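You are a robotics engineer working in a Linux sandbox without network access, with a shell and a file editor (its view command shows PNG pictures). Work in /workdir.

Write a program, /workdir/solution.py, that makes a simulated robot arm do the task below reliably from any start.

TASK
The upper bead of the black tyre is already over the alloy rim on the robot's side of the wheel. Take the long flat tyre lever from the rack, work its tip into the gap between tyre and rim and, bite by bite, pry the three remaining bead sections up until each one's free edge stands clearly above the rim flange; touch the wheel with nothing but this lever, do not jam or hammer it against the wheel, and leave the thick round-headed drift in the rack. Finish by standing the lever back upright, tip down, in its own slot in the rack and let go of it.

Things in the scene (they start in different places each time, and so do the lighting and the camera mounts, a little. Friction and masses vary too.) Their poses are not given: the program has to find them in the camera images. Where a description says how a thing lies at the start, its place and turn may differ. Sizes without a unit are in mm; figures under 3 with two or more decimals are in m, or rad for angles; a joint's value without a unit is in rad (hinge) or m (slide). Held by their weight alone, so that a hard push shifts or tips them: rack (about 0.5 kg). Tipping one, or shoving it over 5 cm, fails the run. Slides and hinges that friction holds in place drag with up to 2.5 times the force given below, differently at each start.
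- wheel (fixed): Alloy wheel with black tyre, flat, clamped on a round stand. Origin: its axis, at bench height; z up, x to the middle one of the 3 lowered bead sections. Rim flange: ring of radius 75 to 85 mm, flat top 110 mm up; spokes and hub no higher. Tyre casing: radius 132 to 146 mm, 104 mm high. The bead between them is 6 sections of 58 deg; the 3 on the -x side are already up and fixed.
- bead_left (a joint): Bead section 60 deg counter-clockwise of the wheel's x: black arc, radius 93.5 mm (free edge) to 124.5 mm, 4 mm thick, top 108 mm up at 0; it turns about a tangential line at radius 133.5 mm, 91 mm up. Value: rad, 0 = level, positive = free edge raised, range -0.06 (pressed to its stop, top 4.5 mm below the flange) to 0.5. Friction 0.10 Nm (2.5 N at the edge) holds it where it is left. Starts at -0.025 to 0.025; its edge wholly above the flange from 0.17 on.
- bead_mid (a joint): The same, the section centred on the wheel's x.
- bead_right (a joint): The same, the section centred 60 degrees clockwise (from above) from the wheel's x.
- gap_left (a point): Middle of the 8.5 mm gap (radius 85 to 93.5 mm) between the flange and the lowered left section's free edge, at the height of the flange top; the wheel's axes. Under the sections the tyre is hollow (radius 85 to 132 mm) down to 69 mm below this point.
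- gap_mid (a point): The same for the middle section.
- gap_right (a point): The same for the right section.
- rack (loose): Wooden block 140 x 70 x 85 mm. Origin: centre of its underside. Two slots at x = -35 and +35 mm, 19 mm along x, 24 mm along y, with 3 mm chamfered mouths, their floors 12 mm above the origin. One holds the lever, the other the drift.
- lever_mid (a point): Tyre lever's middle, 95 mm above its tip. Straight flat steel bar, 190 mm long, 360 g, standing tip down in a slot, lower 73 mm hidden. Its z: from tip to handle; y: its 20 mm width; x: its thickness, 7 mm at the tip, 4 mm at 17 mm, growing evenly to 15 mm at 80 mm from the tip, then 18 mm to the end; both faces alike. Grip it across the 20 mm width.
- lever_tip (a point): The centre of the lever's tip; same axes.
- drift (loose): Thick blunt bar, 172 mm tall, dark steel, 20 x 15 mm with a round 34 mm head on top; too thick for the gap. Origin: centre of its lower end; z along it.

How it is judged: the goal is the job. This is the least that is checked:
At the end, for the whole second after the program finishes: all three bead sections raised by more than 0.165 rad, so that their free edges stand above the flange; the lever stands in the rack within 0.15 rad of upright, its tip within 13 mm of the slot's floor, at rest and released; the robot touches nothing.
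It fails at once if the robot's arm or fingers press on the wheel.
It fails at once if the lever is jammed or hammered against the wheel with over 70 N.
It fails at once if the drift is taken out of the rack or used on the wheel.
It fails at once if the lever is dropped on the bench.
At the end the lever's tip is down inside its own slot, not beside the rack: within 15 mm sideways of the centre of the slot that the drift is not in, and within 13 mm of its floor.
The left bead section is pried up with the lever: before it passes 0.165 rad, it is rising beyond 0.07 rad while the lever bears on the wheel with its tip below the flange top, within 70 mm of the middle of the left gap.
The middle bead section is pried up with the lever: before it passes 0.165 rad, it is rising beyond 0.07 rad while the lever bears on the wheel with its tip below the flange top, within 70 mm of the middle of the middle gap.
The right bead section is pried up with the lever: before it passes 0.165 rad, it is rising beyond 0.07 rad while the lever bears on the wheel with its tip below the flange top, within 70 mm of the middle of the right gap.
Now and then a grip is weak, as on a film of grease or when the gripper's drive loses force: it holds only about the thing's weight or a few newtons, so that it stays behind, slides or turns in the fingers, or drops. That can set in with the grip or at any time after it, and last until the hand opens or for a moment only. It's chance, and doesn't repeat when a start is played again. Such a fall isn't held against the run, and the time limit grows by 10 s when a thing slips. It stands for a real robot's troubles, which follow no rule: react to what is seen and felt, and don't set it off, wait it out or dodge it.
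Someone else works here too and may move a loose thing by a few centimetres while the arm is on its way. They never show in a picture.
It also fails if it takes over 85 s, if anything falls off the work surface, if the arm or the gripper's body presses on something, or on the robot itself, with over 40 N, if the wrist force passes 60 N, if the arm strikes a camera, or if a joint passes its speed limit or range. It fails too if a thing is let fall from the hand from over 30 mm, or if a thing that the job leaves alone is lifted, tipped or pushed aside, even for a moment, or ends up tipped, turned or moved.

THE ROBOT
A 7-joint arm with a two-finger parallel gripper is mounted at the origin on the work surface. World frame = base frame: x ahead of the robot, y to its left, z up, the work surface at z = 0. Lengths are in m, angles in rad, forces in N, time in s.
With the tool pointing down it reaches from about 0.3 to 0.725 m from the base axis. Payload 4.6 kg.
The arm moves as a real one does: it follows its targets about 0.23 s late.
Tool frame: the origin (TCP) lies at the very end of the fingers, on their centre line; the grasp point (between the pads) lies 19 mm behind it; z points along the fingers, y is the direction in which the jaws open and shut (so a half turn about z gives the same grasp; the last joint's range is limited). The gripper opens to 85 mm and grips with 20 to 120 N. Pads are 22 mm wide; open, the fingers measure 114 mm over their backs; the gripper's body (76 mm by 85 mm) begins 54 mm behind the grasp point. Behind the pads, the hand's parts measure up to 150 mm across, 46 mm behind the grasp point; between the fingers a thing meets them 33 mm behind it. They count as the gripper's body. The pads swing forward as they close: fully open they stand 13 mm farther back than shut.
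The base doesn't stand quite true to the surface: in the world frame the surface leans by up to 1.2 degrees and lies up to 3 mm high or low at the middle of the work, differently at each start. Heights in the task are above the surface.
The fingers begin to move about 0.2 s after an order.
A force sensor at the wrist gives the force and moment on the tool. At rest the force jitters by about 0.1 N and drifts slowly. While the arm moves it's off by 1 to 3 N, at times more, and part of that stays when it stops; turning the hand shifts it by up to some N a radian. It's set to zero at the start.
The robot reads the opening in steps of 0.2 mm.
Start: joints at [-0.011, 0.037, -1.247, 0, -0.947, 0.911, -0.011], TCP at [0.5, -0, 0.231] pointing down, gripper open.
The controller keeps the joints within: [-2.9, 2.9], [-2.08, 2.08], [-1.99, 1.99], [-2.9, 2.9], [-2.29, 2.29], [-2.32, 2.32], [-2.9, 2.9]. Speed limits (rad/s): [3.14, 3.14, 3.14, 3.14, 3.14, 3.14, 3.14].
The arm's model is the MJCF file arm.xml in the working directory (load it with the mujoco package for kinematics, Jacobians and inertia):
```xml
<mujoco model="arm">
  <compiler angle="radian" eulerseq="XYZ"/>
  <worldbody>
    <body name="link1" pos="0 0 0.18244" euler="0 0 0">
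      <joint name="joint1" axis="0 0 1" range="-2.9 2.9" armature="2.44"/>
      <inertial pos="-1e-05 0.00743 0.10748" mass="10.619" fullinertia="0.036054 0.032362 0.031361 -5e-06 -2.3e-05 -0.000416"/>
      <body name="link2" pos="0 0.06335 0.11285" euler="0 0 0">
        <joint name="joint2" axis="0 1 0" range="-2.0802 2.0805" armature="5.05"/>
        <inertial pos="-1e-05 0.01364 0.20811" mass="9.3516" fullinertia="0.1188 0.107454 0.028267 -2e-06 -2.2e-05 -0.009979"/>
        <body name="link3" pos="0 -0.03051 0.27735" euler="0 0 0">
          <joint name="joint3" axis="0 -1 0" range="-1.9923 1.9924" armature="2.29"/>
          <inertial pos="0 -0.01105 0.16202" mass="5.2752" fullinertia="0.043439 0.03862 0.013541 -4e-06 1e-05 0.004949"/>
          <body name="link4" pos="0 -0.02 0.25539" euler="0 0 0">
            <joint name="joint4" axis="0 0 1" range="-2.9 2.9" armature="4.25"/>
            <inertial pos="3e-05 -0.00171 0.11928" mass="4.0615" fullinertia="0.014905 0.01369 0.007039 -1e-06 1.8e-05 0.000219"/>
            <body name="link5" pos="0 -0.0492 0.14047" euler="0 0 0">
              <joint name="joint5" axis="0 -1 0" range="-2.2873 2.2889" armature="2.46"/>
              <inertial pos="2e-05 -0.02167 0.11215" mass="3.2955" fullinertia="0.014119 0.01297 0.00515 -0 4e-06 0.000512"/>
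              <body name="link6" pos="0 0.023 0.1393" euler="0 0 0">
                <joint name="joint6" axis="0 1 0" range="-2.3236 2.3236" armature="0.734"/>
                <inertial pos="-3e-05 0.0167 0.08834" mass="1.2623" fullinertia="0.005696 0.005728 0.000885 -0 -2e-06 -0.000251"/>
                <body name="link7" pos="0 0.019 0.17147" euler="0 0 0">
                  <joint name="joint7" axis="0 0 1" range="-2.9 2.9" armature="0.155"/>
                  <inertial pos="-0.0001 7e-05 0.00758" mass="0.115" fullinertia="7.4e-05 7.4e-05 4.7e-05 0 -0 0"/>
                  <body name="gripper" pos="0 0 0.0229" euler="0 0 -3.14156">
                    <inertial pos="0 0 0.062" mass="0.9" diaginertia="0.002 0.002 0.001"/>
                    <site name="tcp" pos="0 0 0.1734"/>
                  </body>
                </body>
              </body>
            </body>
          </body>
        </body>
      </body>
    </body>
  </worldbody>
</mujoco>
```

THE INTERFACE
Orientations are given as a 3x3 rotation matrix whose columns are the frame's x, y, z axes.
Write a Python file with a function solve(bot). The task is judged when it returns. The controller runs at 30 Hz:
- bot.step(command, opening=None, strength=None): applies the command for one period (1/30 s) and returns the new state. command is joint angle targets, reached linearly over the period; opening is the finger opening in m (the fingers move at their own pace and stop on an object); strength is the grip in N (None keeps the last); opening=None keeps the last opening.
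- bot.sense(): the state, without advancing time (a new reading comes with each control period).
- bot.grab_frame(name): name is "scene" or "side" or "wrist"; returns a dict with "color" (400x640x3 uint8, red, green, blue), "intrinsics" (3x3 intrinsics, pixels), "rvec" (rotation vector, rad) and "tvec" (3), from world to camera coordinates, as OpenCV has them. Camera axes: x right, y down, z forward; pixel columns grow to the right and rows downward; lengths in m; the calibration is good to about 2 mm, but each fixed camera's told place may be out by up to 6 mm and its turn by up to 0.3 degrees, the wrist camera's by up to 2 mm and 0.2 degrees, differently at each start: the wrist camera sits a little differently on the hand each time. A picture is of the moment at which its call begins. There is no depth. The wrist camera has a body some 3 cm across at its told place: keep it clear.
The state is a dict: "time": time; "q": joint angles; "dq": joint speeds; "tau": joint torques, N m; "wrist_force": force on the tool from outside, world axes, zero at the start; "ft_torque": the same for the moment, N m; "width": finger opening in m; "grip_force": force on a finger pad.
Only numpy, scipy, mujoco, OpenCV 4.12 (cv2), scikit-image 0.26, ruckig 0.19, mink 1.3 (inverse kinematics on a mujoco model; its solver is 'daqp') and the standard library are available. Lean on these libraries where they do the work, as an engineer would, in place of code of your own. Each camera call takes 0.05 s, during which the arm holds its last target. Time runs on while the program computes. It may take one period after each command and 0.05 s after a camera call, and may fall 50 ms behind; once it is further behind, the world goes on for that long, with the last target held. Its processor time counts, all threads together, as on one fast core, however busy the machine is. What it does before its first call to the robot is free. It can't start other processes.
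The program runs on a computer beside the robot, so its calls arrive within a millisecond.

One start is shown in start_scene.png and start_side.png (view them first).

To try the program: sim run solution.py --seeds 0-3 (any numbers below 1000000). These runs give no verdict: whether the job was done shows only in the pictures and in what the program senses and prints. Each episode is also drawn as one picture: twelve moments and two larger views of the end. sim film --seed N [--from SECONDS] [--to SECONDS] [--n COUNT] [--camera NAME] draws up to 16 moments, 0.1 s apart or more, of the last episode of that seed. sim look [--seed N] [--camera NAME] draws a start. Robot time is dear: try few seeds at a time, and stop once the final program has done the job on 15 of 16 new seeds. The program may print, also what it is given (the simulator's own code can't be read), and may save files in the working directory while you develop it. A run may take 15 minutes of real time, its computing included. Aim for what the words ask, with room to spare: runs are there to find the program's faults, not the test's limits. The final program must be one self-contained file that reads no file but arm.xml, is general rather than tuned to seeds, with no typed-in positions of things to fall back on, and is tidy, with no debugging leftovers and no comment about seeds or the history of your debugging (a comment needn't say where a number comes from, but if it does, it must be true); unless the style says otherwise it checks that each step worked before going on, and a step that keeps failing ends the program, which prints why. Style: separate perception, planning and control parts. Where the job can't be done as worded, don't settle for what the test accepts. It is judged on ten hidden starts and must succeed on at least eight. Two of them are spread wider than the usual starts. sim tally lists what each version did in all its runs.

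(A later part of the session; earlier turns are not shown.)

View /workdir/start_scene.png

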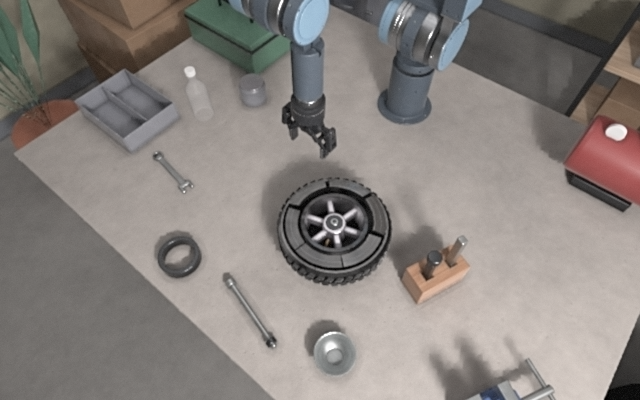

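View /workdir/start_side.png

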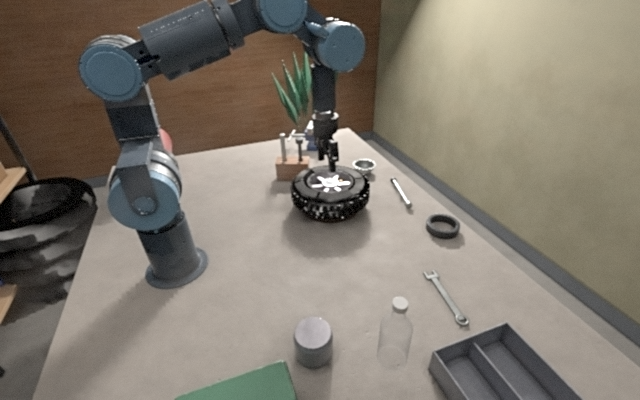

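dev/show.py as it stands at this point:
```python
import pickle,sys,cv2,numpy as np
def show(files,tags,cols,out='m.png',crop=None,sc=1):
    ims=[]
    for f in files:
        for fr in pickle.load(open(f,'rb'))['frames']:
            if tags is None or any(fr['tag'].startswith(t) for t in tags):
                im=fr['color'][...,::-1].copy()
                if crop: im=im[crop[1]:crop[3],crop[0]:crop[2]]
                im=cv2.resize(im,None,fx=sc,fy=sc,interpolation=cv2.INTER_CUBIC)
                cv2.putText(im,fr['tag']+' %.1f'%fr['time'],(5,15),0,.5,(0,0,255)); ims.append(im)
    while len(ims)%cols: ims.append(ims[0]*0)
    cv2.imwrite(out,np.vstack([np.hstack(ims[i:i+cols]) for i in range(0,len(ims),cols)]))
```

```bash
cd /workdir/dev; cat > ctl.py <<'E'
import ruckig
def ry(a): return Rot.from_rotvec([0,a,0]).as_matrix()
UP=np.array([0,0,1.])
class Arm2:
    LEAD=.125
    def __init__(s,bot):
        s.bot=bot; s.m=mujoco.MjModel.from_xml_path('arm.xml'); s.cfg=mink.Configuration(s.m); s.d=mujoco.MjData(s.m)
        s.task=mink.FrameTask('tcp','site',1.0,0.3); s.post=mink.PostureTask(s.m,3e-3*np.array([1,1,2,1,1,1,.3]))
        s.lim=[mink.ConfigurationLimit(s.m,min_distance_from_limits=.06),mink.VelocityLimit(s.m,{f'joint{i}':1.1 for i in range(1,8)})]
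        s.st=bot.sense(); s.q=np.array(s.st['q']); s.post.set_target(s.q); s.off=np.zeros(3); s.Ro=np.eye(3); s.log=[]; s.frames=[]; s.tag=''
        s.f0=np.zeros(3); s.m0=np.zeros(3); s.k=.547; s.p,s.R=s.fk(s.q)
    def tcp(s,q):
        s.d.qpos[:]=q; mujoco.mj_kinematics(s.m,s.d); return s.d.site_xpos[0].copy(),s.d.site_xmat[0].reshape(3,3).copy()
    def fk(s,q):
        p,R=s.tcp(q); return p+R@s.off,R@s.Ro
    def pos(s): return s.fk(s.st['q'])[0]
    def tool(s,off,pitch): s.off=np.array(off); s.Ro=ry(pitch); s.p,s.R=s.fk(s.q)
    def go(s,p,R,**k):
        Rt=R@s.Ro.T; s.task.set_target(mink.SE3.from_rotation_and_translation(mink.SO3.from_matrix(Rt),p-Rt@s.off)); s.cfg.update(s.q)
        for _ in range(2): s.cfg.integrate_inplace(mink.solve_ik(s.cfg,[s.task,s.post],DT,'daqp',1e-5,limits=s.lim),DT)
        q=s.cfg.q.copy(); cmd=q+(q-s.q)*s.LEAD/DT; s.q=q; s.p,s.R=np.array(p),R; s.st=s.bot.step(cmd,**k)
        s.log.append(dict(s.st,cmd=s.p,qc=s.q,p=s.pos(),R=s.fk(s.st['q'])[1],tag=s.tag,load=s.load()))
    def grav(s,st): return s.k*np.cross(s.tcp(st['q'])[1][:,2],-UP)
    def tare(s,n=4):
        L=s.log[-n:]; s.f0=np.mean([l['wrist_force'] for l in L],0); s.m0=np.mean([l['ft_torque']-s.grav(l) for l in L],0)
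    def load(s):
        z=s.tcp(s.st['q'])[1][:,2]; M=s.st['ft_torque']-s.grav(s.st)-s.m0
        return np.cross(M,z)/(.1734+s.off[2])+z*(z@(s.st['wrist_force']-s.f0))
    def halt(s):
        s.q=np.array(s.st['q']); s.p,s.R=s.fk(s.q); s.go(s.p,s.R)
    def follow(s,path,v,a,stop=None):
        i=ruckig.InputParameter(1); i.current_position=[0];i.target_position=[1];i.max_velocity=[v];i.max_acceleration=[a];i.max_jerk=[a*8]
        tr=ruckig.Trajectory(1); ruckig.Ruckig(1).calculate(i,tr)
        for t in np.arange(DT,tr.duration+DT,DT):
            s.go(*path(min(max(tr.at_time(min(t,tr.duration))[0][0],0),1)))
            if stop and stop(): s.halt(); return False
        return True
    def move(s,p,R=None,v=.4,a=1.,stop=None):
        p0,R0=s.p,s.R; R=R0 if R is None else R; w=Rot.from_matrix(R0.T@R).as_rotvec(); d=max(np.linalg.norm(p-p0),.25*np.linalg.norm(w),1e-5)
        return s.follow(lambda u:(p0+(p-p0)*u,R0@Rot.from_rotvec(w*u).as_matrix()),v/d,a/d,stop)
    def wait(s,T,**k):
        for i in range(round(T*30)): s.go(s.p,s.R,**k)
    def snap(s,tag,n='wrist'):
        f=s.bot.grab_frame(n); p,R=s.tcp(s.st['q']); f=dict(f,tag=tag,p=p,R=R,name=n,time=s.st['time']); s.frames.append(f); return Cam(f)
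    save=Arm.save
E
cat > p3.py <<'E'
CAMP=np.array([.0803,-.0093,-.1431])
def look(a,c,yaw):
    R=rz(yaw)@ry(-.3176)@down(0); a.move(c-R@CAMP,R); a.wait(.3)
def thick(s): return np.interp(s,[0,.017,.08],[.007,.004,.015])
def solve(bot):
    a=Arm2(bot)
    try: run(a)
    finally: a.save('p3')
def run(a):
    c=a.snap('scene','scene'); w,r=coarse(c)
    look(a,np.r_[w,.42],0); W,wy,*q=fit_wheel(a.snap('w1'),w); print(W,wy,q)
    look(a,np.r_[r,.42],0); c=a.snap('r1'); x,q=fit_rack(c,r); sg=max((-1,1),key=lambda s:top(c,x,s)[2]); print(x,q,sg,[top(c,x,s)[2] for s in(-1,1)])
    R=rz(x[3]); slot=x[:3]+R@[sg*.035,0,0]
    a.wait(.04,opening=.06); look(a,slot+[0,0,.32],x[3]); c=a.snap('r2'); x,q=fit_rack(c,x); T,d,s=top(c,x,sg); print(x,q,T,d,s)
    R=rz(x[3]); slot=x[:3]+R@[sg*.035,0,0]
    G=R@ry(d[0]/.117*.8)@down(0)
    a.move(T-G[:,2]*.015,G); a.wait(.2); print(fit_rack(a.snap('r3'),x))
    a.move(T+G[:,2]*.043,G); a.wait(.2); a.wait(.9,opening=0,strength=120); a.snap('r5')
    a.tool([0,0,.147],0); a.k=1.27; a.tag='lift'
    a.move(a.p-G[:,2]*.095,v=.15); a.move(slot+R@[0,-.07,.07],down(x[3])); a.wait(.3); a.snap('h1')
    for h in [wy+np.pi/3,wy]:
        a.tag='transit'; u=rz(h)[:,0]
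        a.move(W+.08*u+[0,0,.045],down(h)); a.move(W+.08*u+[0,0,.01]); a.wait(.3); a.snap('h2'); a.tare()
        a.tag='z'; a.move(a.p-.02*UP,v=.008,a=.2,stop=lambda:a.load()[2]>2); z=a.p[2]; print('z',z,W[2])
        a.tag='out'; a.move(a.p+.002*UP); a.move(a.p+.013*u); a.wait(.1); a.tare(); a.move(np.r_[a.p[:2],z-.0012],v=.01); a.wait(.3); a.snap('h3')
        a.tag='lat'; hit=not a.move(a.p-.009*u,v=.004,a=.2,stop=lambda:a.load()@u>.8); a.wait(.2); print('r',hit,(a.p-W)@u); a.snap('h4')
        if not hit: return
        F=np.r_[a.p[:2],z]-.0036*u
        a.tag='ins'; p0=a.p+.0002*u; ok=a.move(p0-.0325*UP,v=.02,a=.1,stop=lambda:a.load()[2]>8); a.wait(.2); a.snap('h5')
        if not ok: return
        def pose(al,s,n):
            R=rz(h)@ry(-al); return F-R[:,2]*s+R[:,0]*n,R@down(0)
        big=lambda:np.linalg.norm(a.load())>20
        a.tag='pry'; al=np.radians(35)
        ok=a.follow(lambda k:pose(al*k,.034,.0038-.0003*min(1,4*k)),.5,1,big); a.wait(.2); a.snap('h6')
        if not ok: return
        a.tag='push'; ok=a.follow(lambda k:pose(al,.034+.016*k,thick(.034+.016*k)/2),.8,3,big); a.wait(.2); a.snap('h7')
        a.tag='hook'; a.move(pose(al,.025,.010)[0],v=.02,stop=big); a.move(pose(al,-.005,.011)[0],v=.03,stop=big); a.tag='free'; a.move(pose(al,-.03,.011)[0]); a.wait(.3); a.snap('h8')
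        a.move(F+.045*UP,down(h)); a.wait(.3); a.snap('h9')
    a.tool([0,0,0],0); R=rz(wy)@ry(-.2)@down(0); a.move(W+[0,0,.36]-R@CAMP,R); a.wait(.3); a.snap('w2')
E
cd ..; cat dev/base.py dev/per.py dev/ctl.py dev/p3.py > probe3.py; sim run probe3.py --seeds 1; cd dev;python -c "
from show import *
show(['p3_0.pkl'],['r','h1','h4','h6','h7','h9','w'],3,'../m.png')"
cat > plot.py <<'E'
import pickle,sys,numpy as np
np.set_printoptions(precision=2,suppress=True,linewidth=200)
L=pickle.load(open(sys.argv[1],'rb'))['log']
for l in L[::int(sys.argv[2])]:
    if l['tag'] in sys.argv[3:]: print('%.2f'%l['time'],l['tag'],l['p']*1000,'err',(l['p']-l['cmd'])*1000,'load',l['load']@l['R'],'F',l['wrist_force']@l['R'],'tilt %.0f'%np.degrees(np.arccos(-l['R'][2,2].clip(-1,1))))
E
python plot.py p3_0.pkl 3 z out lat ins pry push hook free
```

View /workdir/m.png

```text
seed 1: ran (48.0 s)
  peaks (forces smoothed over 0.04 s; joint_speed as a share of its limit): {'wrist_N': 17.59, 'joint_speed': 0.7}
  printed:
    [0.4621 0.0299 0.111 ] 0.15707963267948966 [np.float64(1.0), np.float32(1.401787), np.float32(0.819113)]
    [0.5342 0.3531 0.0849 0.2472] 1.0 -1 [np.float32(0.76014674), np.float32(0.2840444)]
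    [0.5343 0.3524 0.0837 0.2477] 0.9 [0.5105 0.3444 0.2007] [ 0.01  -0.002] 0.7880344
    (array([0.5345, 0.3524, 0.085 , 0.2473]), np.float64(0.9307692307692308))
    z 0.10980567647999806 0.11097954324766643
    r True 0.08584316931582776
    z 0.10896348375441212 0.11097954324766643
    r True 0.08792877209132895
    saved p3 0
seed 1 drawn, picture: /workdir/pics/film_8_1.png
1 run
10.73 z [490.96 104.37 120.83] err [ 0.18 -0.18 -0.14] load [0.01 0.03 0.05] F [3.74 0.01 2.92] tilt 0
10.83 z [490.95 104.41 120.84] err [ 0.17 -0.14  0.36] load [0.01 0.   0.29] F [3.63 0.17 3.16] tilt 0
10.93 z [490.92 104.45 120.57] err [ 0.13 -0.1   0.89] load [0.   0.02 0.07] F [ 3.56 -0.06  2.94] tilt 0
11.03 z [490.87 104.48 119.77] err [ 0.08 -0.07  0.89] load [ 0.03  0.01 -0.01] F [ 3.86 -0.07  2.86] tilt 0
11.13 z [490.83 104.5  118.92] err [ 0.04 -0.05  0.84] load [-0.02  0.03  0.14] F [ 3.8  -0.13  3.01] tilt 0
11.23 z [490.82 104.5  118.09] err [ 0.03 -0.05  0.81] load [-0.01  0.01  0.16] F [ 3.4  -0.13  3.03] tilt 0
11.33 z [490.81 104.5  117.28] err [ 0.03 -0.05  0.8 ] load [-0.02 -0.    0.26] F [ 3.66 -0.2   3.13] tilt 0
11.43 z [490.82 104.5  116.48] err [ 0.03 -0.05  0.81] load [-0.01  0.02  0.4 ] F [ 3.39 -0.33  3.27] tilt 0
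11.53 z [490.82 104.51 115.69] err [ 0.04 -0.05  0.81] load [-0.02  0.01  0.2 ] F [3.26 0.3  3.07] tilt 0
11.63 z [490.82 104.51 114.9 ] err [ 0.03 -0.04  0.82] load [-0.02  0.03  0.2 ] F [ 3.48 -0.15  3.07] tilt 0
11.73 z [490.82 104.51 114.11] err [ 0.04 -0.04  0.83] load [-0.04 -0.    0.62] F [3.39 0.05 3.49] tilt 0
11.83 z [490.84 104.51 113.34] err [ 0.05 -0.04  0.86] load [-0.01 -0.01  0.24] F [ 3.31 -0.13  3.11] tilt 0
11.93 z [490.84 104.5  112.55] err [ 0.06 -0.05  0.87] load [-0.02  0.    0.23] F [3.27 0.15 3.1 ] tilt 0
12.03 z [490.86 104.51 111.78] err [ 0.07 -0.04  0.9 ] load [-0.02  0.02  0.2 ] F [3.3  0.4  3.07] tilt 0
12.13 z [490.86 104.52 111.  ] err [ 0.07 -0.03  0.92] load [-0.   -0.03  0.37] F [ 3.25 -0.15  3.24] tilt 0
12.23 z [490.87 104.52 110.21] err [ 0.08 -0.04  0.93] load [-0.04 -0.    0.17] F [ 3.56 -0.36  3.04] tilt 0
12.33 z [491.14 104.57 109.77] err [ 0.15  0.03 -0.03] load [ -0.59  -1.73 -14.04] F [  2.62  -1.32 -11.17] tilt 0
12.43 out [491.22 104.58 109.74] err [ 0.22  0.04 -1.07] load [ -0.79  -2.14 -17.81] F [  2.37  -1.84 -14.94] tilt 0
12.53 out [490.67 104.47 109.94] err [-0.33 -0.07 -1.87] load [ 0.19  0.12 -0.94] F [ 3.52 -0.13  1.93] tilt 0
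12.63 out [490.14 104.37 110.49] err [-1.   -0.53 -1.31] load [-0.   -0.02 -0.36] F [ 3.55 -0.4   2.51] tilt 0
12.73 out [490.71 105.26 111.15] err [-2.12 -4.06 -0.66] load [-0.22  0.02 -0.4 ] F [ 2.66 -0.34  2.47] tilt 0
12.83 out [492.61 109.64 111.49] err [-2.47 -5.53 -0.32] load [-0.07  0.01  0.24] F [3.32 0.16 3.11] tilt 0
12.93 out [495.14 114.88 111.6 ] err [-0.51 -1.79 -0.21] load [0.22 0.03 0.12] F [4.55 0.17 2.99] tilt 0
13.03 out [495.63 116.69 111.59] err [-0.03  0.01 -0.21] load [0.08 0.01 0.03] F [ 3.61 -0.02  2.9 ] tilt 0
13.13 out [495.49 116.81 111.67] err [-0.17  0.13  0.17] load [-0.14 -0.03 -0.29] F [ 3.14 -0.03  2.68] tilt 0
13.23 out [495.51 116.81 111.67] err [-0.14  0.14  1.18] load [-0.17 -0.04  0.  ] F [ 3.15 -0.22  2.97] tilt 0
13.33 out [496.55 117.05 111.27] err [0.89 0.37 1.78] load [-0.07  0.05 -0.08] F [3.77 0.2  2.89] tilt 0
13.43 out [496.15 116.96 110.01] err [0.5  0.28 1.38] load [-0.14 -0.01  0.01] F [ 3.56 -0.22  2.99] tilt 0
13.53 out [495.84 116.89 109.04] err [0.18 0.21 0.43] load [-0.11 -0.02 -0.13] F [ 3.7  -0.14  2.84] tilt 0
13.63 out [495.79 116.87 108.79] err [0.14 0.19 0.19] load [-0.1  -0.    0.24] F [ 3.37 -0.07  3.21] tilt 0
13.73 out [495.75 116.86 108.72] err [0.09 0.19 0.11] load [-0.13  0.03  0.03] F [ 3.7  -0.11  3.  ] tilt 0
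13.88 lat [495.68 116.85 108.65] err [0.05 0.25 0.04] load [-0.12  0.01  0.15] F [3.64 0.01 3.12] tilt 0
13.98 lat [495.59 116.74 108.54] err [ 0.1   0.5  -0.07] load [-0.08 -0.01 -0.18] F [ 3.89 -0.07  2.79] tilt 0
14.08 lat [495.33 116.34 108.26] err [-0.01  0.47 -0.34] load [-0.12 -0.   -0.02] F [ 3.9  -0.02  2.95] tilt 0
14.18 lat [495.17 115.9  108.22] err [-0.03  0.4  -0.38] load [-0.13 -0.03 -0.22] F [3.72 0.46 2.74] tilt 0
14.28 lat [495.1  115.51 108.37] err [ 0.04  0.39 -0.23] load [-0.1  -0.01 -0.04] F [ 3.87 -0.22  2.93] tilt 0
14.38 lat [495.   115.1  108.48] err [ 0.09  0.36 -0.13] load [-0.14 -0.01  0.12] F [ 3.46 -0.34  3.09] tilt 0
14.48 lat [494.88 114.72 108.53] err [ 0.11  0.35 -0.08] load [-0.13 -0.02  0.5 ] F [ 3.78 -0.61  3.48] tilt 0
14.58 lat [494.75 114.34 108.57] err [ 0.12  0.34 -0.04] load [-0.13 -0.04  0.42] F [ 3.7  -0.6   3.39] tilt 0
14.68 lat [494.61 113.97 108.58] err [ 0.13  0.34 -0.02] load [-0.12  0.01  0.22] F [ 3.77 -0.29  3.19] tilt 0
14.78 lat [494.47 113.6  108.59] err [ 0.13  0.35 -0.01] load [-0.11 -0.03  0.06] F [ 3.57 -0.1   3.03] tilt 0
14.88 lat [494.33 113.22 108.59] err [ 0.13  0.34 -0.01] load [-0.13 -0.03  0.18] F [ 3.88 -0.14  3.15] tilt 0
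14.98 lat [494.19 112.85 108.59] err [ 0.13  0.34 -0.01] load [-0.13 -0.02  0.07] F [ 3.91 -0.25  3.04] tilt 0
15.08 lat [494.04 112.48 108.6 ] err [ 0.13  0.34 -0.01] load [-0.13  0.    0.12] F [ 3.41 -0.14  3.09] tilt 0
15.18 lat [493.9 112.1 108.6] err [ 0.14  0.35 -0.  ] load [-0.1  -0.04  0.34] F [ 3.42 -0.22  3.31] tilt 0
15.28 lat [493.75 111.72 108.6 ] err [ 0.13  0.34 -0.01] load [-0.1  -0.01  0.58] F [ 3.42 -0.3   3.55] tilt 0
15.38 lat [493.62 111.36 108.6 ] err [ 0.14  0.35 -0.  ] load [-0.12 -0.03  0.16] F [3.44 0.12 3.13] tilt 0
15.48 lat [493.47 110.98 108.6 ] err [ 0.13  0.34 -0.  ] load [-0.12  0.01  0.23] F [ 3.4  -0.06  3.2 ] tilt 0
15.58 lat [493.33 110.61 108.6 ] err [ 0.14  0.34 -0.  ] load [-0.13  0.01  0.41] F [ 2.99 -0.23  3.38] tilt 0
15.68 lat [493.21 110.24 108.61] err [ 0.16  0.35 -0.  ] load [ 0.2  -0.07  0.52] F [ 3.92 -0.41  3.49] tilt 0
15.78 lat [493.11 109.92 108.61] err [0.21 0.4  0.  ] load [ 0.97 -0.25  0.79] F [ 4.42 -0.74  3.76] tilt 0
15.88 lat [493.05 109.69 108.63] err [-0.07 -0.23  0.02] load [ 1.51 -0.34  0.55] F [ 4.93 -0.81  3.52] tilt 0
15.98 lat [493.05 109.69 108.63] err [-0.06 -0.23  0.02] load [ 1.52 -0.37  0.56] F [ 5.09 -0.75  3.53] tilt 0
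16.13 ins [493.05 109.69 108.62] err [-0.07 -0.23  0.05] load [ 1.5  -0.35  0.62] F [ 5.12 -0.97  3.59] tilt 0
16.23 ins [493.05 109.69 108.62] err [-0.07 -0.23  0.62] load [ 1.51 -0.36  0.45] F [ 5.01 -0.75  3.42] tilt 0
16.33 ins [493.44 109.77 108.14] err [ 0.32 -0.16  1.64] load [ 1.04 -0.07 -0.08] F [ 4.75 -0.29  2.89] tilt 0
16.43 ins [493.42 109.77 106.68] err [ 0.3  -0.17  2.16] load [ 1.1  -0.   -0.21] F [ 4.62 -0.24  2.77] tilt 0
16.53 ins [493.33 109.74 104.72] err [ 0.21 -0.21  2.19] load [ 1.22 -0.01  0.09] F [ 5.05 -0.53  3.06] tilt 0
16.63 ins [493.28 109.73 102.59] err [ 0.14 -0.23  2.07] load [ 1.31 -0.01  0.02] F [ 5.06 -0.23  2.99] tilt 0
16.73 ins [493.23 109.73 100.5 ] err [ 0.1  -0.24  1.97] load [ 1.29 -0.04 -0.4 ] F [ 4.92 -0.25  2.57] tilt 0
16.83 ins [493.18 109.81  98.44] err [ 0.04 -0.18  1.91] load [ 1.13 -0.03  0.43] F [ 4.75 -0.24  3.4 ] tilt 0
16.93 ins [493.14 109.87  96.41] err [-0.01 -0.13  1.88] load [ 0.98 -0.01 -0.16] F [ 4.67 -0.04  2.81] tilt 0
17.03 ins [493.12 109.92  94.39] err [-0.03 -0.09  1.86] load [ 0.86  0.01 -0.31] F [4.29 0.14 2.66] tilt 0
17.13 ins [493.11 109.95  92.38] err [-0.04 -0.07  1.86] load [ 0.74  0.   -0.17] F [ 4.45 -0.6   2.8 ] tilt 0
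17.23 ins [493.11 109.97  90.38] err [-0.05 -0.06  1.85] load [ 0.64 -0.03 -0.09] F [ 4.39 -0.14  2.88] tilt 0
17.33 ins [493.12 109.99  88.38] err [-0.05 -0.05  1.85] load [0.58 0.   0.6 ] F [ 3.95 -0.39  3.57] tilt 0
17.43 ins [493.13 110.01  86.38] err [-0.04 -0.05  1.85] load [ 0.49 -0.01  0.01] F [ 4.1  -0.23  2.98] tilt 0
17.53 ins [493.13 110.02  84.38] err [-0.04 -0.04  1.85] load [ 0.45 -0.04  0.17] F [4.26 0.1  3.14] tilt 0
17.63 ins [493.13 110.04  82.38] err [-0.04 -0.03  1.85] load [ 0.4  -0.02  0.15] F [ 4.09 -0.28  3.12] tilt 0
17.73 ins [493.18 110.07  80.39] err [ 0.   -0.02  1.86] load [ 0.54 -0.03 -0.06] F [ 4.68 -0.17  2.91] tilt 0
17.83 ins [493.24 110.1   78.46] err [0.06 0.   1.55] load [ 0.96 -0.01 -0.32] F [ 5.15 -0.42  2.65] tilt 0
17.93 ins [493.26 110.13  76.91] err [0.07 0.03 0.73] load [ 1.38  0.   -0.29] F [ 5.67 -0.41  2.68] tilt 0
18.03 ins [493.25 110.18  76.23] err [0.07 0.07 0.12] load [ 1.49 -0.02 -0.41] F [ 5.2  -0.3   2.56] tilt 0
18.13 ins [493.26 110.2   76.12] err [0.07 0.1  0.01] load [ 1.43 -0.01 -0.45] F [ 5.25 -0.51  2.52] tilt 0
18.23 ins [493.26 110.2   76.12] err [0.07 0.09 0.01] load [ 1.43  0.01 -0.42] F [ 5.16 -0.35  2.55] tilt 0
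18.38 pry [493.15 110.17  75.85] err [-0.05  0.05  0.05] load [ 1.71  0.08 -0.52] F [ 5.75 -0.39  2.45] tilt 0
18.48 pry [493.06 110.37  75.59] err [-0.2   0.08 -0.24] load [ 1.39 -0.1  -0.48] F [ 5.19 -0.57  2.49] tilt 0
18.58 pry [493.19 110.54  75.37] err [-0.2  -0.09 -0.51] load [ 1.45 -0.04 -0.14] F [ 5.33 -0.26  2.85] tilt 0
18.68 pry [493.3  110.88  75.52] err [-0.29 -0.28 -0.44] load [1.65 0.   0.15] F [5.32 0.2  3.19] tilt 1
18.78 pry [493.53 111.37  75.75] err [-0.33 -0.48 -0.33] load [ 1.87 -0.15  0.22] F [ 5.78 -1.05  3.33] tilt 2
18.88 pry [493.85 112.03  75.98] err [-0.34 -0.68 -0.28] load [ 2.19 -0.13 -0.21] F [ 5.57 -0.16  2.98] tilt 3
18.98 pry [494.18 112.94  76.25] err [-0.36 -0.67 -0.22] load [2.26 0.17 0.24] F [ 5.77 -0.31  3.52] tilt 5
19.08 pry [494.48 113.92  76.53] err [-0.4  -0.58 -0.18] load [2.31 0.18 0.31] F [5.28 0.34 3.69] tilt 7
19.18 pry [494.82 114.84  76.81] err [-0.41 -0.6  -0.16] load [2.51 0.12 0.07] F [ 5.06 -0.55  3.56] tilt 9
19.28 pry [495.19 115.78  77.12] err [-0.4  -0.58 -0.16] load [2.55 0.06 0.72] F [5.65 0.49 4.31] tilt 10
19.38 pry [495.56 116.72  77.45] err [-0.39 -0.57 -0.16] load [2.56 0.14 0.25] F [5.35 0.44 3.93] tilt 12
19.48 pry [495.92 117.64  77.81] err [-0.37 -0.57 -0.18] load [2.55 0.23 0.47] F [4.45 0.17 4.23] tilt 14
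19.58 pry [496.28 118.54  78.18] err [-0.36 -0.57 -0.2 ] load [2.49 0.37 0.65] F [4.68 0.31 4.49] tilt 16
19.68 pry [496.63 119.44  78.56] err [-0.35 -0.56 -0.24] load [2.4  0.51 0.91] F [ 4.06 -0.46  4.84] tilt 17
19.78 pry [496.98 120.32  78.98] err [-0.34 -0.56 -0.28] load [2.25 0.72 1.54] F [4.05 1.36 5.54] tilt 19
19.88 pry [497.34 121.19  79.44] err [-0.31 -0.54 -0.3 ] load [2.22 0.74 1.84] F [4.42 0.87 5.92] tilt 21
19.98 pry [497.7  122.05  79.96] err [-0.27 -0.53 -0.29] load [2.26 0.76 1.56] F [ 4.2  -0.05  5.71] tilt 23
20.08 pry [498.05 122.9   80.51] err [-0.25 -0.52 -0.28] load [2.24 0.8  1.38] F [ 4.1  -0.04  5.6 ] tilt 24
20.18 pry [498.41 123.72  81.08] err [-0.2  -0.52 -0.27] load [2.23 0.79 0.91] F [4.03 0.59 5.19] tilt 26
20.28 pry [498.76 124.52  81.73] err [-0.17 -0.52 -0.22] load [2.12 0.64 1.35] F [3.75 0.13 5.69] tilt 28
20.38 pry [499.09 125.25  82.62] err [-0.12 -0.56  0.07] load [1.72 0.42 0.92] F [3.43 1.09 5.31] tilt 30
20.48 pry [499.45 126.06  83.3 ] err [-0.01 -0.39  0.22] load [1.34 0.6  1.09] F [2.14 0.6  5.53] tilt 31
20.58 pry [499.73 126.71  83.85] err [ 0.09 -0.21  0.36] load [1.16 0.58 0.15] F [1.6  0.39 4.63] tilt 33
20.68 pry [499.89 127.04  84.11] err [ 0.13 -0.19  0.34] load [ 1.84  0.36 -1.5 ] F [2.7  0.09 3.01] tilt 34
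20.78 pry [500.   127.28  84.27] err [ 0.17 -0.12  0.34] load [ 2.36  0.24 -2.96] F [2.88 0.18 1.56] tilt 35
20.88 pry [500.05 127.39  84.32] err [ 0.21 -0.05  0.36] load [ 2.65  0.15 -4.02] F [ 3.01 -0.13  0.51] tilt 35
20.98 pry [500.03 127.33  84.25] err [ 0.19 -0.11  0.29] load [ 3.22  0.07 -4.85] F [ 4.16 -0.17 -0.32] tilt 35
21.08 pry [500.03 127.31  84.21] err [ 0.19 -0.13  0.25] load [ 3.39  0.11 -5.28] F [ 4.3  -0.17 -0.75] tilt 35
21.23 push [500.02 127.31  84.17] err [ 0.18 -0.13  0.24] load [ 3.46  0.23 -5.61] F [ 4.47  0.02 -1.08] tilt 35
21.33 push [500.03 127.31  84.14] err [ 0.12 -0.29  0.41] load [ 3.51  0.05 -6.71] F [ 4.55 -0.11 -2.18] tilt 35
21.43 push [500.11 127.38  83.92] err [ 0.04 -0.67  0.76] load [ 3.82 -0.2  -8.12] F [ 4.78 -0.53 -3.59] tilt 35
21.53 push [500.36 127.86  83.35] err [ 0.02 -0.88  1.08] load [ 3.59  0.04 -8.62] F [ 4.64 -0.4  -4.09] tilt 35
21.63 push [500.69 128.6   82.52] err [ 0.05 -0.92  1.24] load [ 3.37  0.17 -8.58] F [ 4.38  0.43 -4.04] tilt 35
21.73 push [501.01 129.5   81.56] err [ 0.08 -0.78  1.26] load [ 3.04  0.43 -8.7 ] F [ 4.    0.48 -4.16] tilt 35
21.83 push [501.27 130.37  80.53] err [ 0.05 -0.69  1.21] load [ 3.02  0.55 -8.42] F [ 4.44  0.52 -3.88] tilt 35
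21.93 push [501.47 131.14  79.46] err [-0.05 -0.69  1.12] load [ 3.43  0.55 -8.04] F [ 4.38  0.26 -3.51] tilt 35
22.03 push [501.71 131.95  78.43] err [-0.11 -0.65  1.08] load [ 3.62  0.51 -7.75] F [ 4.49  0.25 -3.22] tilt 35
22.13 push [501.96 132.72  77.43] err [-0.15 -0.65  1.06] load [  3.84   0.25 -10.52] F [ 5.01  0.23 -5.98] tilt 35
22.23 push [502.41 133.3   76.86] err [ 0.17  0.17 -0.16] load [  4.39  -1.28 -22.42] F [  5.59  -1.23 -17.89] tilt 35
22.33 push [502.46 133.7   76.43] err [ 0.21  0.58 -0.59] load [ 4.35  1.39 -6.94] F [ 5.56  1.3  -2.4 ] tilt 35
22.43 push [502.43 133.73  76.39] err [ 0.19  0.6  -0.63] load [ 4.46  1.46 -5.67] F [ 5.47  1.52 -1.14] tilt 35
22.58 hook [502.19 133.82  76.41] err [ 0.07  0.99 -1.56] load [ 4.36  3.35 -4.34] F [5.54 3.52 0.19] tilt 35
22.68 hook [501.36 133.71  77.03] err [-0.51  1.46 -2.84] load [ 3.44  1.68 -2.71] F [4.43 1.96 1.82] tilt 35
22.78 hook [500.45 133.18  78.73] err [-1.18  1.51 -3.03] load [ 1.38  0.14 -1.01] F [2.4  0.07 3.52] tilt 35
22.88 hook [500.35 132.05  80.82] err [-1.03  0.97 -2.84] load [-0.17 -0.04 -1.09] F [ 0.95 -0.17  3.44] tilt 35
22.98 hook [500.54 130.82  82.88] err [-0.6   0.32 -2.67] load [-0.65  0.03 -1.55] F [0.21 0.04 2.98] tilt 35
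23.08 hook [500.42 129.86  84.84] err [-0.47 -0.06 -2.62] load [-0.97  0.03 -0.76] F [ 0.13 -0.28  3.77] tilt 35
23.18 hook [500.4  129.29  86.94] err [-0.24 -0.05 -2.42] load [-2.34  0.12 -0.95] F [-1.67  0.03  3.58] tilt 35
23.28 hook [500.32 128.71  88.95] err [-0.08 -0.05 -2.3 ] load [-3.8   0.25 -0.9 ] F [-2.77 -0.29  3.63] tilt 35
23.38 hook [500.13 128.1   90.89] err [-0.01 -0.07 -2.26] load [-5.12  0.32 -0.8 ] F [-4.24  0.24  3.73] tilt 35
23.48 hook [499.94 127.54  92.83] err [ 0.02 -0.1  -2.07] load [-6.52  0.41 -0.42] F [-5.78  0.22  4.11] tilt 35
23.58 hook [499.81 127.14  94.4 ] err [-0.07 -0.42 -0.7 ] load [-6.87  0.29  0.01] F [-5.95 -0.31  4.55] tilt 35
23.68 hook [499.77 127.1   95.1 ] err [ 0.29  0.62 -1.77] load [-6.77  0.6   0.81] F [-5.91  0.32  5.34] tilt 35
23.78 hook [499.24 126.28  96.91] err [ 0.35  1.32 -2.47] load [-6.6   0.4   0.69] F [-5.73  0.47  5.23] tilt 35
23.88 hook [498.72 124.89  99.45] err [ 0.42  1.46 -2.45] load [-6.56  0.23  0.99] F [-5.64  0.03  5.52] tilt 35
< truncated lines 145-212 >
....24 -0.53  2.87] tilt 0
32.98 lat [550.83  44.29 107.74] err [ 0.33  0.34 -0.02] load [-0.09 -0.04 -0.39] F [ 0.39 -0.4   2.68] tilt 0
33.08 lat [550.45  44.15 107.75] err [ 0.35  0.27 -0.01] load [-0.09  0.01 -0.15] F [ 0.08 -0.35  2.92] tilt 0
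33.18 lat [550.05  44.01 107.75] err [ 0.35  0.19 -0.02] load [-0.09  0.   -0.35] F [ 0.38 -0.19  2.73] tilt 0
33.28 lat [549.66  43.89 107.74] err [ 0.35  0.13 -0.02] load [-0.11 -0.01 -0.  ] F [ 0.5  -0.28  3.07] tilt 0
33.38 lat [549.28  43.78 107.75] err [ 0.37  0.09 -0.02] load [ 0.05 -0.05 -0.12] F [ 0.29 -0.34  2.95] tilt 0
33.48 lat [549.04  43.72 107.78] err [0.52 0.09 0.02] load [ 0.61 -0.06  0.12] F [ 0.8  -0.27  3.2 ] tilt 0
33.58 lat [548.78  43.66 107.81] err [-0.17 -0.04  0.02] load [ 1.19 -0.12  0.14] F [ 1.29 -0.61  3.21] tilt 0
33.68 lat [548.75  43.65 107.82] err [-0.2  -0.05  0.02] load [ 1.24 -0.11  0.15] F [ 1.47 -0.16  3.23] tilt 0
33.83 ins [548.76  43.66 107.82] err [-0.2  -0.04  0.04] load [ 1.26 -0.1   0.4 ] F [ 1.49 -0.49  3.47] tilt 0
33.93 ins [548.77  43.66 107.82] err [-0.19 -0.04  0.35] load [ 1.24 -0.09  0.07] F [ 1.45 -0.47  3.14] tilt 0
34.03 ins [548.85  43.67 107.75] err [-0.11 -0.03  1.48] load [ 0.99 -0.04  0.06] F [ 1.33 -0.4   3.14] tilt 0
34.13 ins [549.29  43.69 106.59] err [ 0.32 -0.01  2.21] load [ 0.1  -0.01 -0.14] F [ 0.47 -0.26  2.94] tilt 0
34.23 ins [549.08  43.68 104.48] err [ 0.1  -0.03  2.11] load [ 0.45  0.01 -0.27] F [ 0.67 -0.12  2.8 ] tilt 0
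34.33 ins [549.05  43.67 102.38] err [ 0.06 -0.04  2.  ] load [ 0.47 -0.   -0.16] F [ 0.62 -0.13  2.91] tilt 0
34.43 ins [549.02  43.68 100.31] err [ 0.01 -0.03  1.93] load [ 0.46  0.01 -0.1 ] F [ 0.95 -0.13  2.97] tilt 0
34.53 ins [549.01  43.68  98.26] err [-0.01 -0.04  1.89] load [ 0.42 -0.   -0.22] F [ 1.11 -0.45  2.85] tilt 0
34.63 ins [549.    43.68  96.24] err [-0.04 -0.03  1.86] load [ 0.38  0.02 -0.99] F [ 0.61 -0.49  2.08] tilt 0
34.73 ins [549.    43.68  94.22] err [-0.05 -0.04  1.85] load [0.28 0.02 0.16] F [ 0.76 -0.19  3.23] tilt 0
34.83 ins [549.    43.68  92.22] err [-0.06 -0.04  1.85] load [0.21 0.01 0.08] F [ 0.72 -0.08  3.15] tilt 0
34.93 ins [549.    43.68  90.22] err [-0.07 -0.04  1.84] load [ 0.14  0.01 -0.21] F [0.66 0.16 2.87] tilt 0
35.03 ins [549.    43.68  88.21] err [-0.08 -0.04  1.83] load [ 0.09  0.01 -0.04] F [ 0.42 -0.05  3.03] tilt 0
35.13 ins [549.02  43.68  86.21] err [-0.08 -0.04  1.83] load [ 0.01  0.01 -0.17] F [ 0.45 -0.45  2.91] tilt 0
35.23 ins [549.03  43.68  84.21] err [-0.07 -0.04  1.84] load [-0.06 -0.   -0.07] F [ 0.24 -0.54  3.01] tilt 0
35.33 ins [549.07  43.68  82.21] err [-0.05 -0.05  1.84] load [-0.01 -0.02 -0.08] F [ 0.49 -0.06  3.  ] tilt 0
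35.43 ins [549.16  43.69  80.24] err [ 0.03 -0.04  1.86] load [ 0.19 -0.02 -0.46] F [ 0.64 -0.54  2.61] tilt 0
35.53 ins [549.25  43.7   78.28] err [ 0.11 -0.03  1.73] load [ 0.51 -0.01 -0.18] F [1.21 0.08 2.89] tilt 0
35.63 ins [549.31  43.7   76.54] err [ 0.16 -0.03  1.04] load [ 0.9   0.02 -0.04] F [1.73 0.04 3.03] tilt 0
35.73 ins [549.32  43.7   75.56] err [ 0.17 -0.03  0.27] load [ 1.17  0.01 -0.31] F [ 1.79 -0.35  2.76] tilt 0
35.83 ins [549.34  43.7   75.34] err [ 0.19 -0.03  0.05] load [ 1.19 -0.01 -0.49] F [ 1.59 -0.81  2.59] tilt 0
35.93 ins [549.33  43.7   75.33] err [ 0.18 -0.03  0.03] load [ 1.21  0.   -0.64] F [ 1.8  -0.45  2.44] tilt 0
36.08 pry [549.29  43.71  75.26] err [ 0.14 -0.03  0.3 ] load [ 1.35  0.   -0.91] F [ 1.9  -0.3   2.17] tilt 0
36.18 pry [549.27  43.7   74.84] err [-0.   -0.05 -0.13] load [ 1.6  -0.01 -1.27] F [ 1.99 -0.56  1.8 ] tilt 0
36.28 pry [549.41  43.7   74.42] err [-0.15 -0.09 -0.6 ] load [ 1.69 -0.   -0.42] F [ 2.19 -0.64  2.65] tilt 0
36.38 pry [549.72  43.42  74.55] err [-0.34 -0.46 -0.53] load [ 1.88 -0.34 -0.51] F [ 2.74 -0.41  2.58] tilt 1
36.48 pry [550.24  43.4   74.8 ] err [-0.49 -0.59 -0.39] load [1.88 0.07 0.41] F [ 2.6 -0.2  3.5] tilt 2
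36.58 pry [550.95  43.53  74.96] err [-0.64 -0.59 -0.39] load [ 1.93 -0.02  0.12] F [ 2.26 -0.22  3.22] tilt 3
36.68 pry [551.79  43.67  75.18] err [-0.75 -0.6  -0.37] load [ 2.12 -0.02 -0.57] F [ 2.49 -0.07  2.55] tilt 5
36.78 pry [552.67  43.82  75.48] err [-0.82 -0.6  -0.3 ] load [ 2.37 -0.04  0.55] F [ 2.96 -0.3   3.67] tilt 6
36.88 pry [553.62  43.97  75.78] err [-0.84 -0.6  -0.26] load [ 2.49 -0.04  0.03] F [1.81 0.19 3.17] tilt 8
36.98 pry [554.6   44.13  76.08] err [-0.85 -0.6  -0.26] load [ 2.52 -0.07 -0.31] F [ 2.12 -0.64  2.83] tilt 10
37.08 pry [555.55  44.28  76.38] err [-0.88 -0.61 -0.28] load [ 2.48 -0.04 -0.15] F [ 1.95 -0.53  3.  ] tilt 12
37.18 pry [556.48  44.42  76.68] err [-0.92 -0.62 -0.34] load [ 2.41 -0.02  0.6 ] F [ 2.08 -0.88  3.75] tilt 13
37.28 pry [557.39  44.57  77.  ] err [-0.96 -0.62 -0.41] load [ 2.41 -0.04  0.83] F [ 1.86 -0.63  3.98] tilt 15
37.38 pry [558.3   44.71  77.34] err [-1.   -0.63 -0.48] load [ 2.37 -0.1   1.52] F [ 2.48 -1.43  4.67] tilt 17
37.48 pry [559.23  44.87  77.76] err [-1.01 -0.62 -0.51] load [ 2.32 -0.13  1.23] F [ 2.38 -0.69  4.36] tilt 19
37.58 pry [560.15  45.01  78.22] err [-1.01 -0.62 -0.52] load [ 2.34 -0.16  0.47] F [ 1.81 -0.97  3.59] tilt 20
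37.68 pry [561.05  45.16  78.7 ] err [-1.01 -0.62 -0.54] load [ 2.32 -0.19  0.86] F [ 1.74 -0.9   3.97] tilt 22
37.78 pry [561.95  45.3   79.2 ] err [-1.   -0.62 -0.56] load [ 2.33 -0.21  0.46] F [ 1.59 -0.92  3.55] tilt 24
37.88 pry [562.82  45.44  79.74] err [-1.   -0.61 -0.58] load [ 2.31 -0.26  0.4 ] F [ 1.8  -0.51  3.47] tilt 25
37.98 pry [563.68  45.58  80.29] err [-1.   -0.62 -0.61] load [ 2.32 -0.29  0.57] F [ 0.72 -1.05  3.63] tilt 27
38.08 pry [564.52  45.7   80.87] err [-0.99 -0.62 -0.64] load [ 2.32 -0.34  0.6 ] F [ 0.22 -0.91  3.62] tilt 29
38.18 pry [565.3   45.85  81.45] err [-0.93 -0.58 -0.62] load [2.43 0.08 0.94] F [ 1.1  -0.53  3.94] tilt 31
38.28 pry [565.96  46.01  81.99] err [-0.83 -0.52 -0.53] load [2.52 0.56 0.74] F [1.68 0.65 3.71] tilt 32
38.38 pry [566.5   46.14  82.45] err [-0.68 -0.45 -0.41] load [ 2.51  0.72 -0.03] F [1.12 0.57 2.92] tilt 33
38.48 pry [566.92  46.28  82.77] err [-0.49 -0.34 -0.28] load [ 2.36  1.1  -0.12] F [0.79 0.66 2.81] tilt 34
38.58 pry [567.21  46.41  82.97] err [-0.28 -0.23 -0.15] load [ 2.1   1.5  -0.34] F [-0.1   0.95  2.58] tilt 35
38.68 pry [567.36  46.42  83.07] err [-0.13 -0.22 -0.05] load [ 1.9  1.1 -1.1] F [0.2  0.47 1.82] tilt 35
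38.78 pry [567.44  46.4   83.1 ] err [-0.05 -0.24 -0.02] load [ 1.64  0.84 -1.43] F [0.1  0.3  1.48] tilt 35
38.93 push [567.46  46.43  83.13] err [-0.02 -0.21  0.02] load [ 1.57  1.17 -1.76] F [0.24 0.48 1.16] tilt 35
39.03 push [567.46  46.44  83.12] err [-0.12 -0.21  0.12] load [ 1.57  1.39 -1.62] F [-0.01  0.6   1.3 ] tilt 35
39.13 push [567.44  46.45  83.07] err [-0.5  -0.26  0.52] load [ 1.67  1.39 -3.9 ] F [-0.02  0.89 -0.98] tilt 35
39.23 push [567.63  46.46  82.64] err [-0.98 -0.35  0.9 ] load [ 2.04  0.14 -5.98] F [ 0.28 -0.6  -3.06] tilt 35
39.33 push [568.45  46.68  81.98] err [-0.96 -0.26  1.21] load [ 1.24  0.61 -6.1 ] F [-0.46 -0.34 -3.18] tilt 35
39.43 push [569.34  47.1   80.92] err [-0.89  0.02  1.14] load [ 1.2   0.83 -5.92] F [-0.46  0.26 -3.  ] tilt 35
39.53 push [570.19  47.52  79.87] err [-0.85  0.32  1.06] load [ 1.22  0.6  -6.12] F [-0.51  0.2  -3.21] tilt 35
39.63 push [571.03  47.63  78.83] err [-0.83  0.3   1.01] load [ 1.33  0.08 -5.8 ] F [-0.1  -0.27 -2.88] tilt 35
39.73 push [571.9   47.63  77.84] err [-0.78  0.17  1.  ] load [ 1.36  0.01 -5.78] F [-0.45 -0.98 -2.87] tilt 35
39.83 push [572.74  47.66  76.84] err [-0.75  0.08  0.99] load [ 1.43  0.06 -5.91] F [-0.72 -0.69 -2.99] tilt 35
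39.93 push [573.63  47.71  75.96] err [-0.68 -0.01  1.09] load [  1.47  -0.05 -12.8 ] F [-0.46 -0.23 -9.88] tilt 35
40.03 push [574.52  47.78  75.22] err [-0.6  -0.07  1.34] load [ 1.5   0.22 -5.01] F [ 0.04  0.2  -2.1 ] tilt 35
40.13 push [575.36  47.91  73.97] err [-0.58 -0.06  1.07] load [ 1.94  0.23 -5.64] F [ 0.23 -0.42 -2.73] tilt 35
40.23 push [576.13  48.03  72.94] err [-0.6  -0.07  1.  ] load [ 2.07  0.15 -5.96] F [ 0.49 -0.83 -3.04] tilt 35
40.33 push [576.87  48.13  71.99] err [-0.46 -0.06  0.76] load [ 2.1   0.15 -5.75] F [ 0.09 -0.31 -2.83] tilt 35
40.43 push [577.42  48.2   71.31] err [-0.2  -0.04  0.44] load [ 2.02  0.17 -7.46] F [ 0.34 -0.39 -4.54] tilt 35
40.53 push [577.67  48.23  71.03] err [-0.   -0.02  0.23] load [  1.82   0.13 -10.42] F [-0.05 -0.52 -7.5 ] tilt 35
40.63 push [577.72  48.23  70.98] err [ 0.05 -0.02  0.18] load [  1.72   0.13 -11.08] F [-0.01 -0.37 -8.17] tilt 35
40.73 push [577.72  48.23  70.98] err [ 0.05 -0.02  0.18] load [  1.73   0.14 -11.12] F [ 0.   -0.09 -8.2 ] tilt 35
40.88 hook [577.72  48.23  70.98] err [ 0.2   0.   -0.18] load [  1.71   0.15 -11.41] F [-0.06 -0.33 -8.49] tilt 35
40.98 hook [577.76  48.23  71.13] err [ 1.    0.12 -1.82] load [ 1.25  0.14 -4.06] F [-0.34 -0.27 -1.15] tilt 35
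41.08 hook [576.95  48.37  71.95] err [ 0.98  0.39 -2.84] load [ 1.99  0.29 -0.33] F [ 0.49 -0.    2.58] tilt 35
41.18 hook [575.73  48.25  73.8 ] err [ 0.54  0.4  -2.82] load [ 1.3   0.06 -0.7 ] F [-0.26 -0.3   2.22] tilt 35
41.28 hook [574.68  47.93  75.8 ] err [ 0.29  0.2  -2.65] load [ 0.25  0.04 -1.4 ] F [-1.04 -0.66  1.52] tilt 35
41.38 hook [573.74  47.56  77.7 ] err [ 0.12 -0.04 -2.59] load [-0.52  0.03 -2.16] F [-2.59 -0.27  0.76] tilt 35
41.48 hook [573.02  47.21  79.7 ] err [ 0.19 -0.27 -2.42] load [-1.19  0.1  -2.06] F [-3.36 -0.16  0.86] tilt 35
41.58 hook [572.21  47.17  81.6 ] err [ 0.16 -0.19 -2.36] load [-1.92  0.13 -1.64] F [-4.16 -0.08  1.28] tilt 35
41.68 hook [571.39  47.18  83.46] err [ 0.13 -0.05 -2.34] load [-2.65  0.15 -1.43] F [-4.94 -0.51  1.49] tilt 35
41.78 hook [570.59  47.1   85.31] err [ 0.12 -0.01 -2.32] load [-3.34  0.2  -1.62] F [-5.28 -0.19  1.3 ] tilt 35
41.88 hook [569.8   47.01  87.15] err [ 0.11  0.03 -2.31] load [-4.1   0.21 -0.97] F [-6.09  0.35  1.95] tilt 35
41.98 hook [569.01  46.91  88.99] err [ 0.11  0.05 -2.31] load [-4.82  0.23 -0.72] F [-6.6  -0.27  2.2 ] tilt 35
42.08 hook [568.36  46.81  90.96] err [ 0.25  0.07 -2.18] load [-4.88  0.22 -1.06] F [-6.9  -0.05  1.86] tilt 35
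42.18 hook [567.81  46.7   92.98] err [ 0.16  0.04 -1.24] load [-4.83  0.26 -1.07] F [-6.65 -0.03  1.84] tilt 35
42.28 hook [567.61  46.66  94.12] err [ 0.17  0.03 -0.43] load [-4.68  0.19 -0.78] F [-6.48 -0.07  2.14] tilt 35
42.38 hook [567.18  46.56  94.84] err [ 1.23  0.16 -2.03] load [-4.55  0.23 -0.35] F [-6.25 -0.38  2.57] tilt 35
42.48 hook [565.74  46.37  96.92] err [ 1.42  0.23 -2.46] load [-4.57  0.2  -0.13] F [-6.58 -0.15  2.79] tilt 35
42.58 hook [564.21  46.15  99.52] err [ 1.5   0.27 -2.38] load [-4.57  0.19 -0.41] F [-6.43 -0.66  2.51] tilt 35
42.68 hook [562.63  45.87 102.1 ] err [ 1.54  0.25 -2.31] load [-4.57  0.2  -0.12] F [-6.39 -0.29  2.79] tilt 35
42.78 hook [561.    45.61 104.62] err [ 1.53  0.24 -2.3 ] load [-4.61  0.18  0.21] F [-6.57  0.77  3.13] tilt 35
42.88 hook [559.38  45.35 107.14] err [ 1.53  0.24 -2.3 ] load [-4.66  0.19  0.18] F [-6.84 -0.06  3.09] tilt 35
42.98 hook [557.75  45.09 109.64] err [ 1.51  0.23 -2.31] load [-4.64  0.2   0.07] F [-6.42 -0.17  2.99] tilt 35
43.08 hook [557.35  44.79 113.31] err [ 2.73  0.19 -1.16] load [-0.1   0.08 -1.49] F [-1.98  0.1   1.42] tilt 35
43.18 hook [555.57  44.62 115.74] err [ 2.56  0.28 -1.24] load [-0.38  0.01 -1.51] F [-2.1  -0.77  1.4 ] tilt 35
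43.28 hook [553.46  44.34 117.77] err [ 1.87  0.22 -1.39] load [-0.38  0.02 -1.76] F [-2.67 -0.69  1.15] tilt 35
43.38 free [552.1   44.17 119.51] err [0.67 0.08 0.1 ] load [-0.38  0.05 -1.97] F [-2.48 -0.27  0.94] tilt 35
43.48 free [551.57  44.03 119.96] err [ 1.89  0.21 -1.98] load [-0.36  0.01 -0.98] F [-1.92 -0.27  1.93] tilt 35
43.58 free [549.05  43.54 122.68] err [ 4.74  0.58 -7.03] load [-0.4   0.02 -0.74] F [-2.54 -0.38  2.18] tilt 35
43.68 free [543.82  42.9  130.04] err [ 4.84  0.77 -7.37] load [-0.41  0.03 -1.98] F [-2.2   0.4   0.94] tilt 35
43.78 free [539.35  42.38 137.55] err [ 2.03  0.52 -2.27] load [-0.37 -0.   -2.53] F [-2.04 -0.94  0.39] tilt 35
43.88 free [537.81  41.99 140.27] err [0.51 0.14 0.42] load [-0.33  0.05 -1.95] F [-2.07 -0.19  0.97] tilt 35
43.98 free [537.39  41.82 140.22] err [ 0.09 -0.03  0.38] load [-0.36  0.03 -1.6 ] F [-2.26 -0.37  1.31] tilt 35
44.08 free [537.33  41.83 140.18] err [ 0.03 -0.03  0.34] load [-0.36  0.02 -1.89] F [-2.14 -0.1   1.03] tilt 35
44.23 free [537.33  41.83 140.18] err [ 0.01 -0.03  0.3 ] load [-0.39  0.04 -1.76] F [-2.33 -0.07  1.16] tilt 35
44.33 free [536.18  42.96 139.44] err [-1.44  1.05 -0.97] load [-0.62  0.   -1.29] F [-3.26 -0.51  1.64] tilt 35
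44.43 free [535.52  44.14 139.52] err [-2.92  2.1  -2.32] load [-0.68 -0.04 -1.23] F [-3.44 -0.69  1.73] tilt 33
44.53 free [536.05  43.15 141.06] err [-3.73  0.9  -3.12] load [-0.7   0.06 -1.01] F [-2.83 -0.48  2.01] tilt 29
44.63 free [538.1   41.88 144.3 ] err [-3.4  -0.64 -2.86] load [-0.71  0.05 -1.71] F [-1.94 -1.    1.39] tilt 24
44.73 free [542.09  41.54 148.74] err [-1.09 -1.25 -1.35] load [-0.09  0.08 -1.33] F [-0.34 -0.32  1.81] tilt 17
44.83 free [542.76  41.97 150.43] err [-1.67 -1.01 -1.85] load [ 0.05  0.02 -0.24] F [1.05 0.35 2.9 ] tilt 10
44.93 free [543.54  42.55 151.13] err [-1.62 -0.55 -2.42] load [0.22 0.01 0.35] F [ 1.71 -0.32  3.46] tilt 4
45.03 free [544.86  42.96 152.23] err [-0.53 -0.17 -1.71] load [-0.6  -0.09  1.67] F [-0.06 -0.51  4.75] tilt 1
45.13 free [551.12  43.59 154.98] err [5.72 0.45 1.02] load [ 0.65  0.07 -0.75] F [ 2.32 -0.22  2.33] tilt 1
45.23 free [545.48  43.25 154.12] err [0.08 0.11 0.16] load [-0.35 -0.01  0.22] F [-0.42 -0.45  3.29] tilt 0
45.33 free [544.86  43.18 153.9 ] err [-0.53  0.04 -0.07] load [-0.06  0.01 -0.01] F [ 0.3  -0.53  3.06] tilt 0
45.48 free [545.14  43.06 301.12] err [-0.17 -0.06  0.18] load [-0.21  0.01  0.02] F [ 0.72 -0.41  3.09] tilt 0
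45.58 free [545.35  43.09 301.12] err [ 3.05  0.66 -0.13] load [ 0.12  0.05 -0.06] F [1.   0.01 3.01] tilt 0
45.68 free [541.79  42.42 301.18] err [11.21  2.69 -1.31] load [ 0.63 -0.14  0.27] F [ 1.86 -0.07  3.35] tilt 0
45.78 free [529.93  39.25 302.35] err [20.73  4.46 -2.39] load [0.64 0.01 0.29] F [ 2.27 -0.26  3.38] tilt 2
45.88 free [508.55  34.22 304.9 ] err [28.11  6.06 -2.87] load [ 0.51 -0.07  0.62] F [1.09 0.23 3.72] tilt 3
45.98 free [479.69  27.57 308.24] err [28.2   6.09 -2.58] load [-0.27  0.04 -0.09] F [0.57 1.28 3.04] tilt 6
46.08 free [450.52  21.04 311.36] err [20.92  4.61 -1.77] load [-1.15  0.14 -0.3 ] F [-1.09 -1.2   2.84] tilt 8
46.18 free [428.72  16.29 313.66] err [11.36  2.69 -0.75] load [-1.14  0.04 -0.14] F [-1.83 -0.2   3.01] tilt 10
46.28 free [416.51  13.71 314.82] err [2.52 0.88 0.05] load [-1.25  0.06 -0.45] F [-1.6  -0.48  2.7 ] tilt 11
46.38 free [413.44  12.81 315.12] err [-0.48 -0.    0.34] load [-0.65  0.06 -0.52] F [-1.13 -0.33  2.63] tilt 11
46.48 free [413.79  12.65 314.96] err [-0.14 -0.17  0.18] load [-0.29  0.08 -0.57] F [-0.41 -0.41  2.58] tilt 12
46.58 free [413.81  12.7  314.83] err [-0.11 -0.11  0.05] load [-0.41 -0.05 -0.51] F [-0.74 -0.36  2.64] tilt 11
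```

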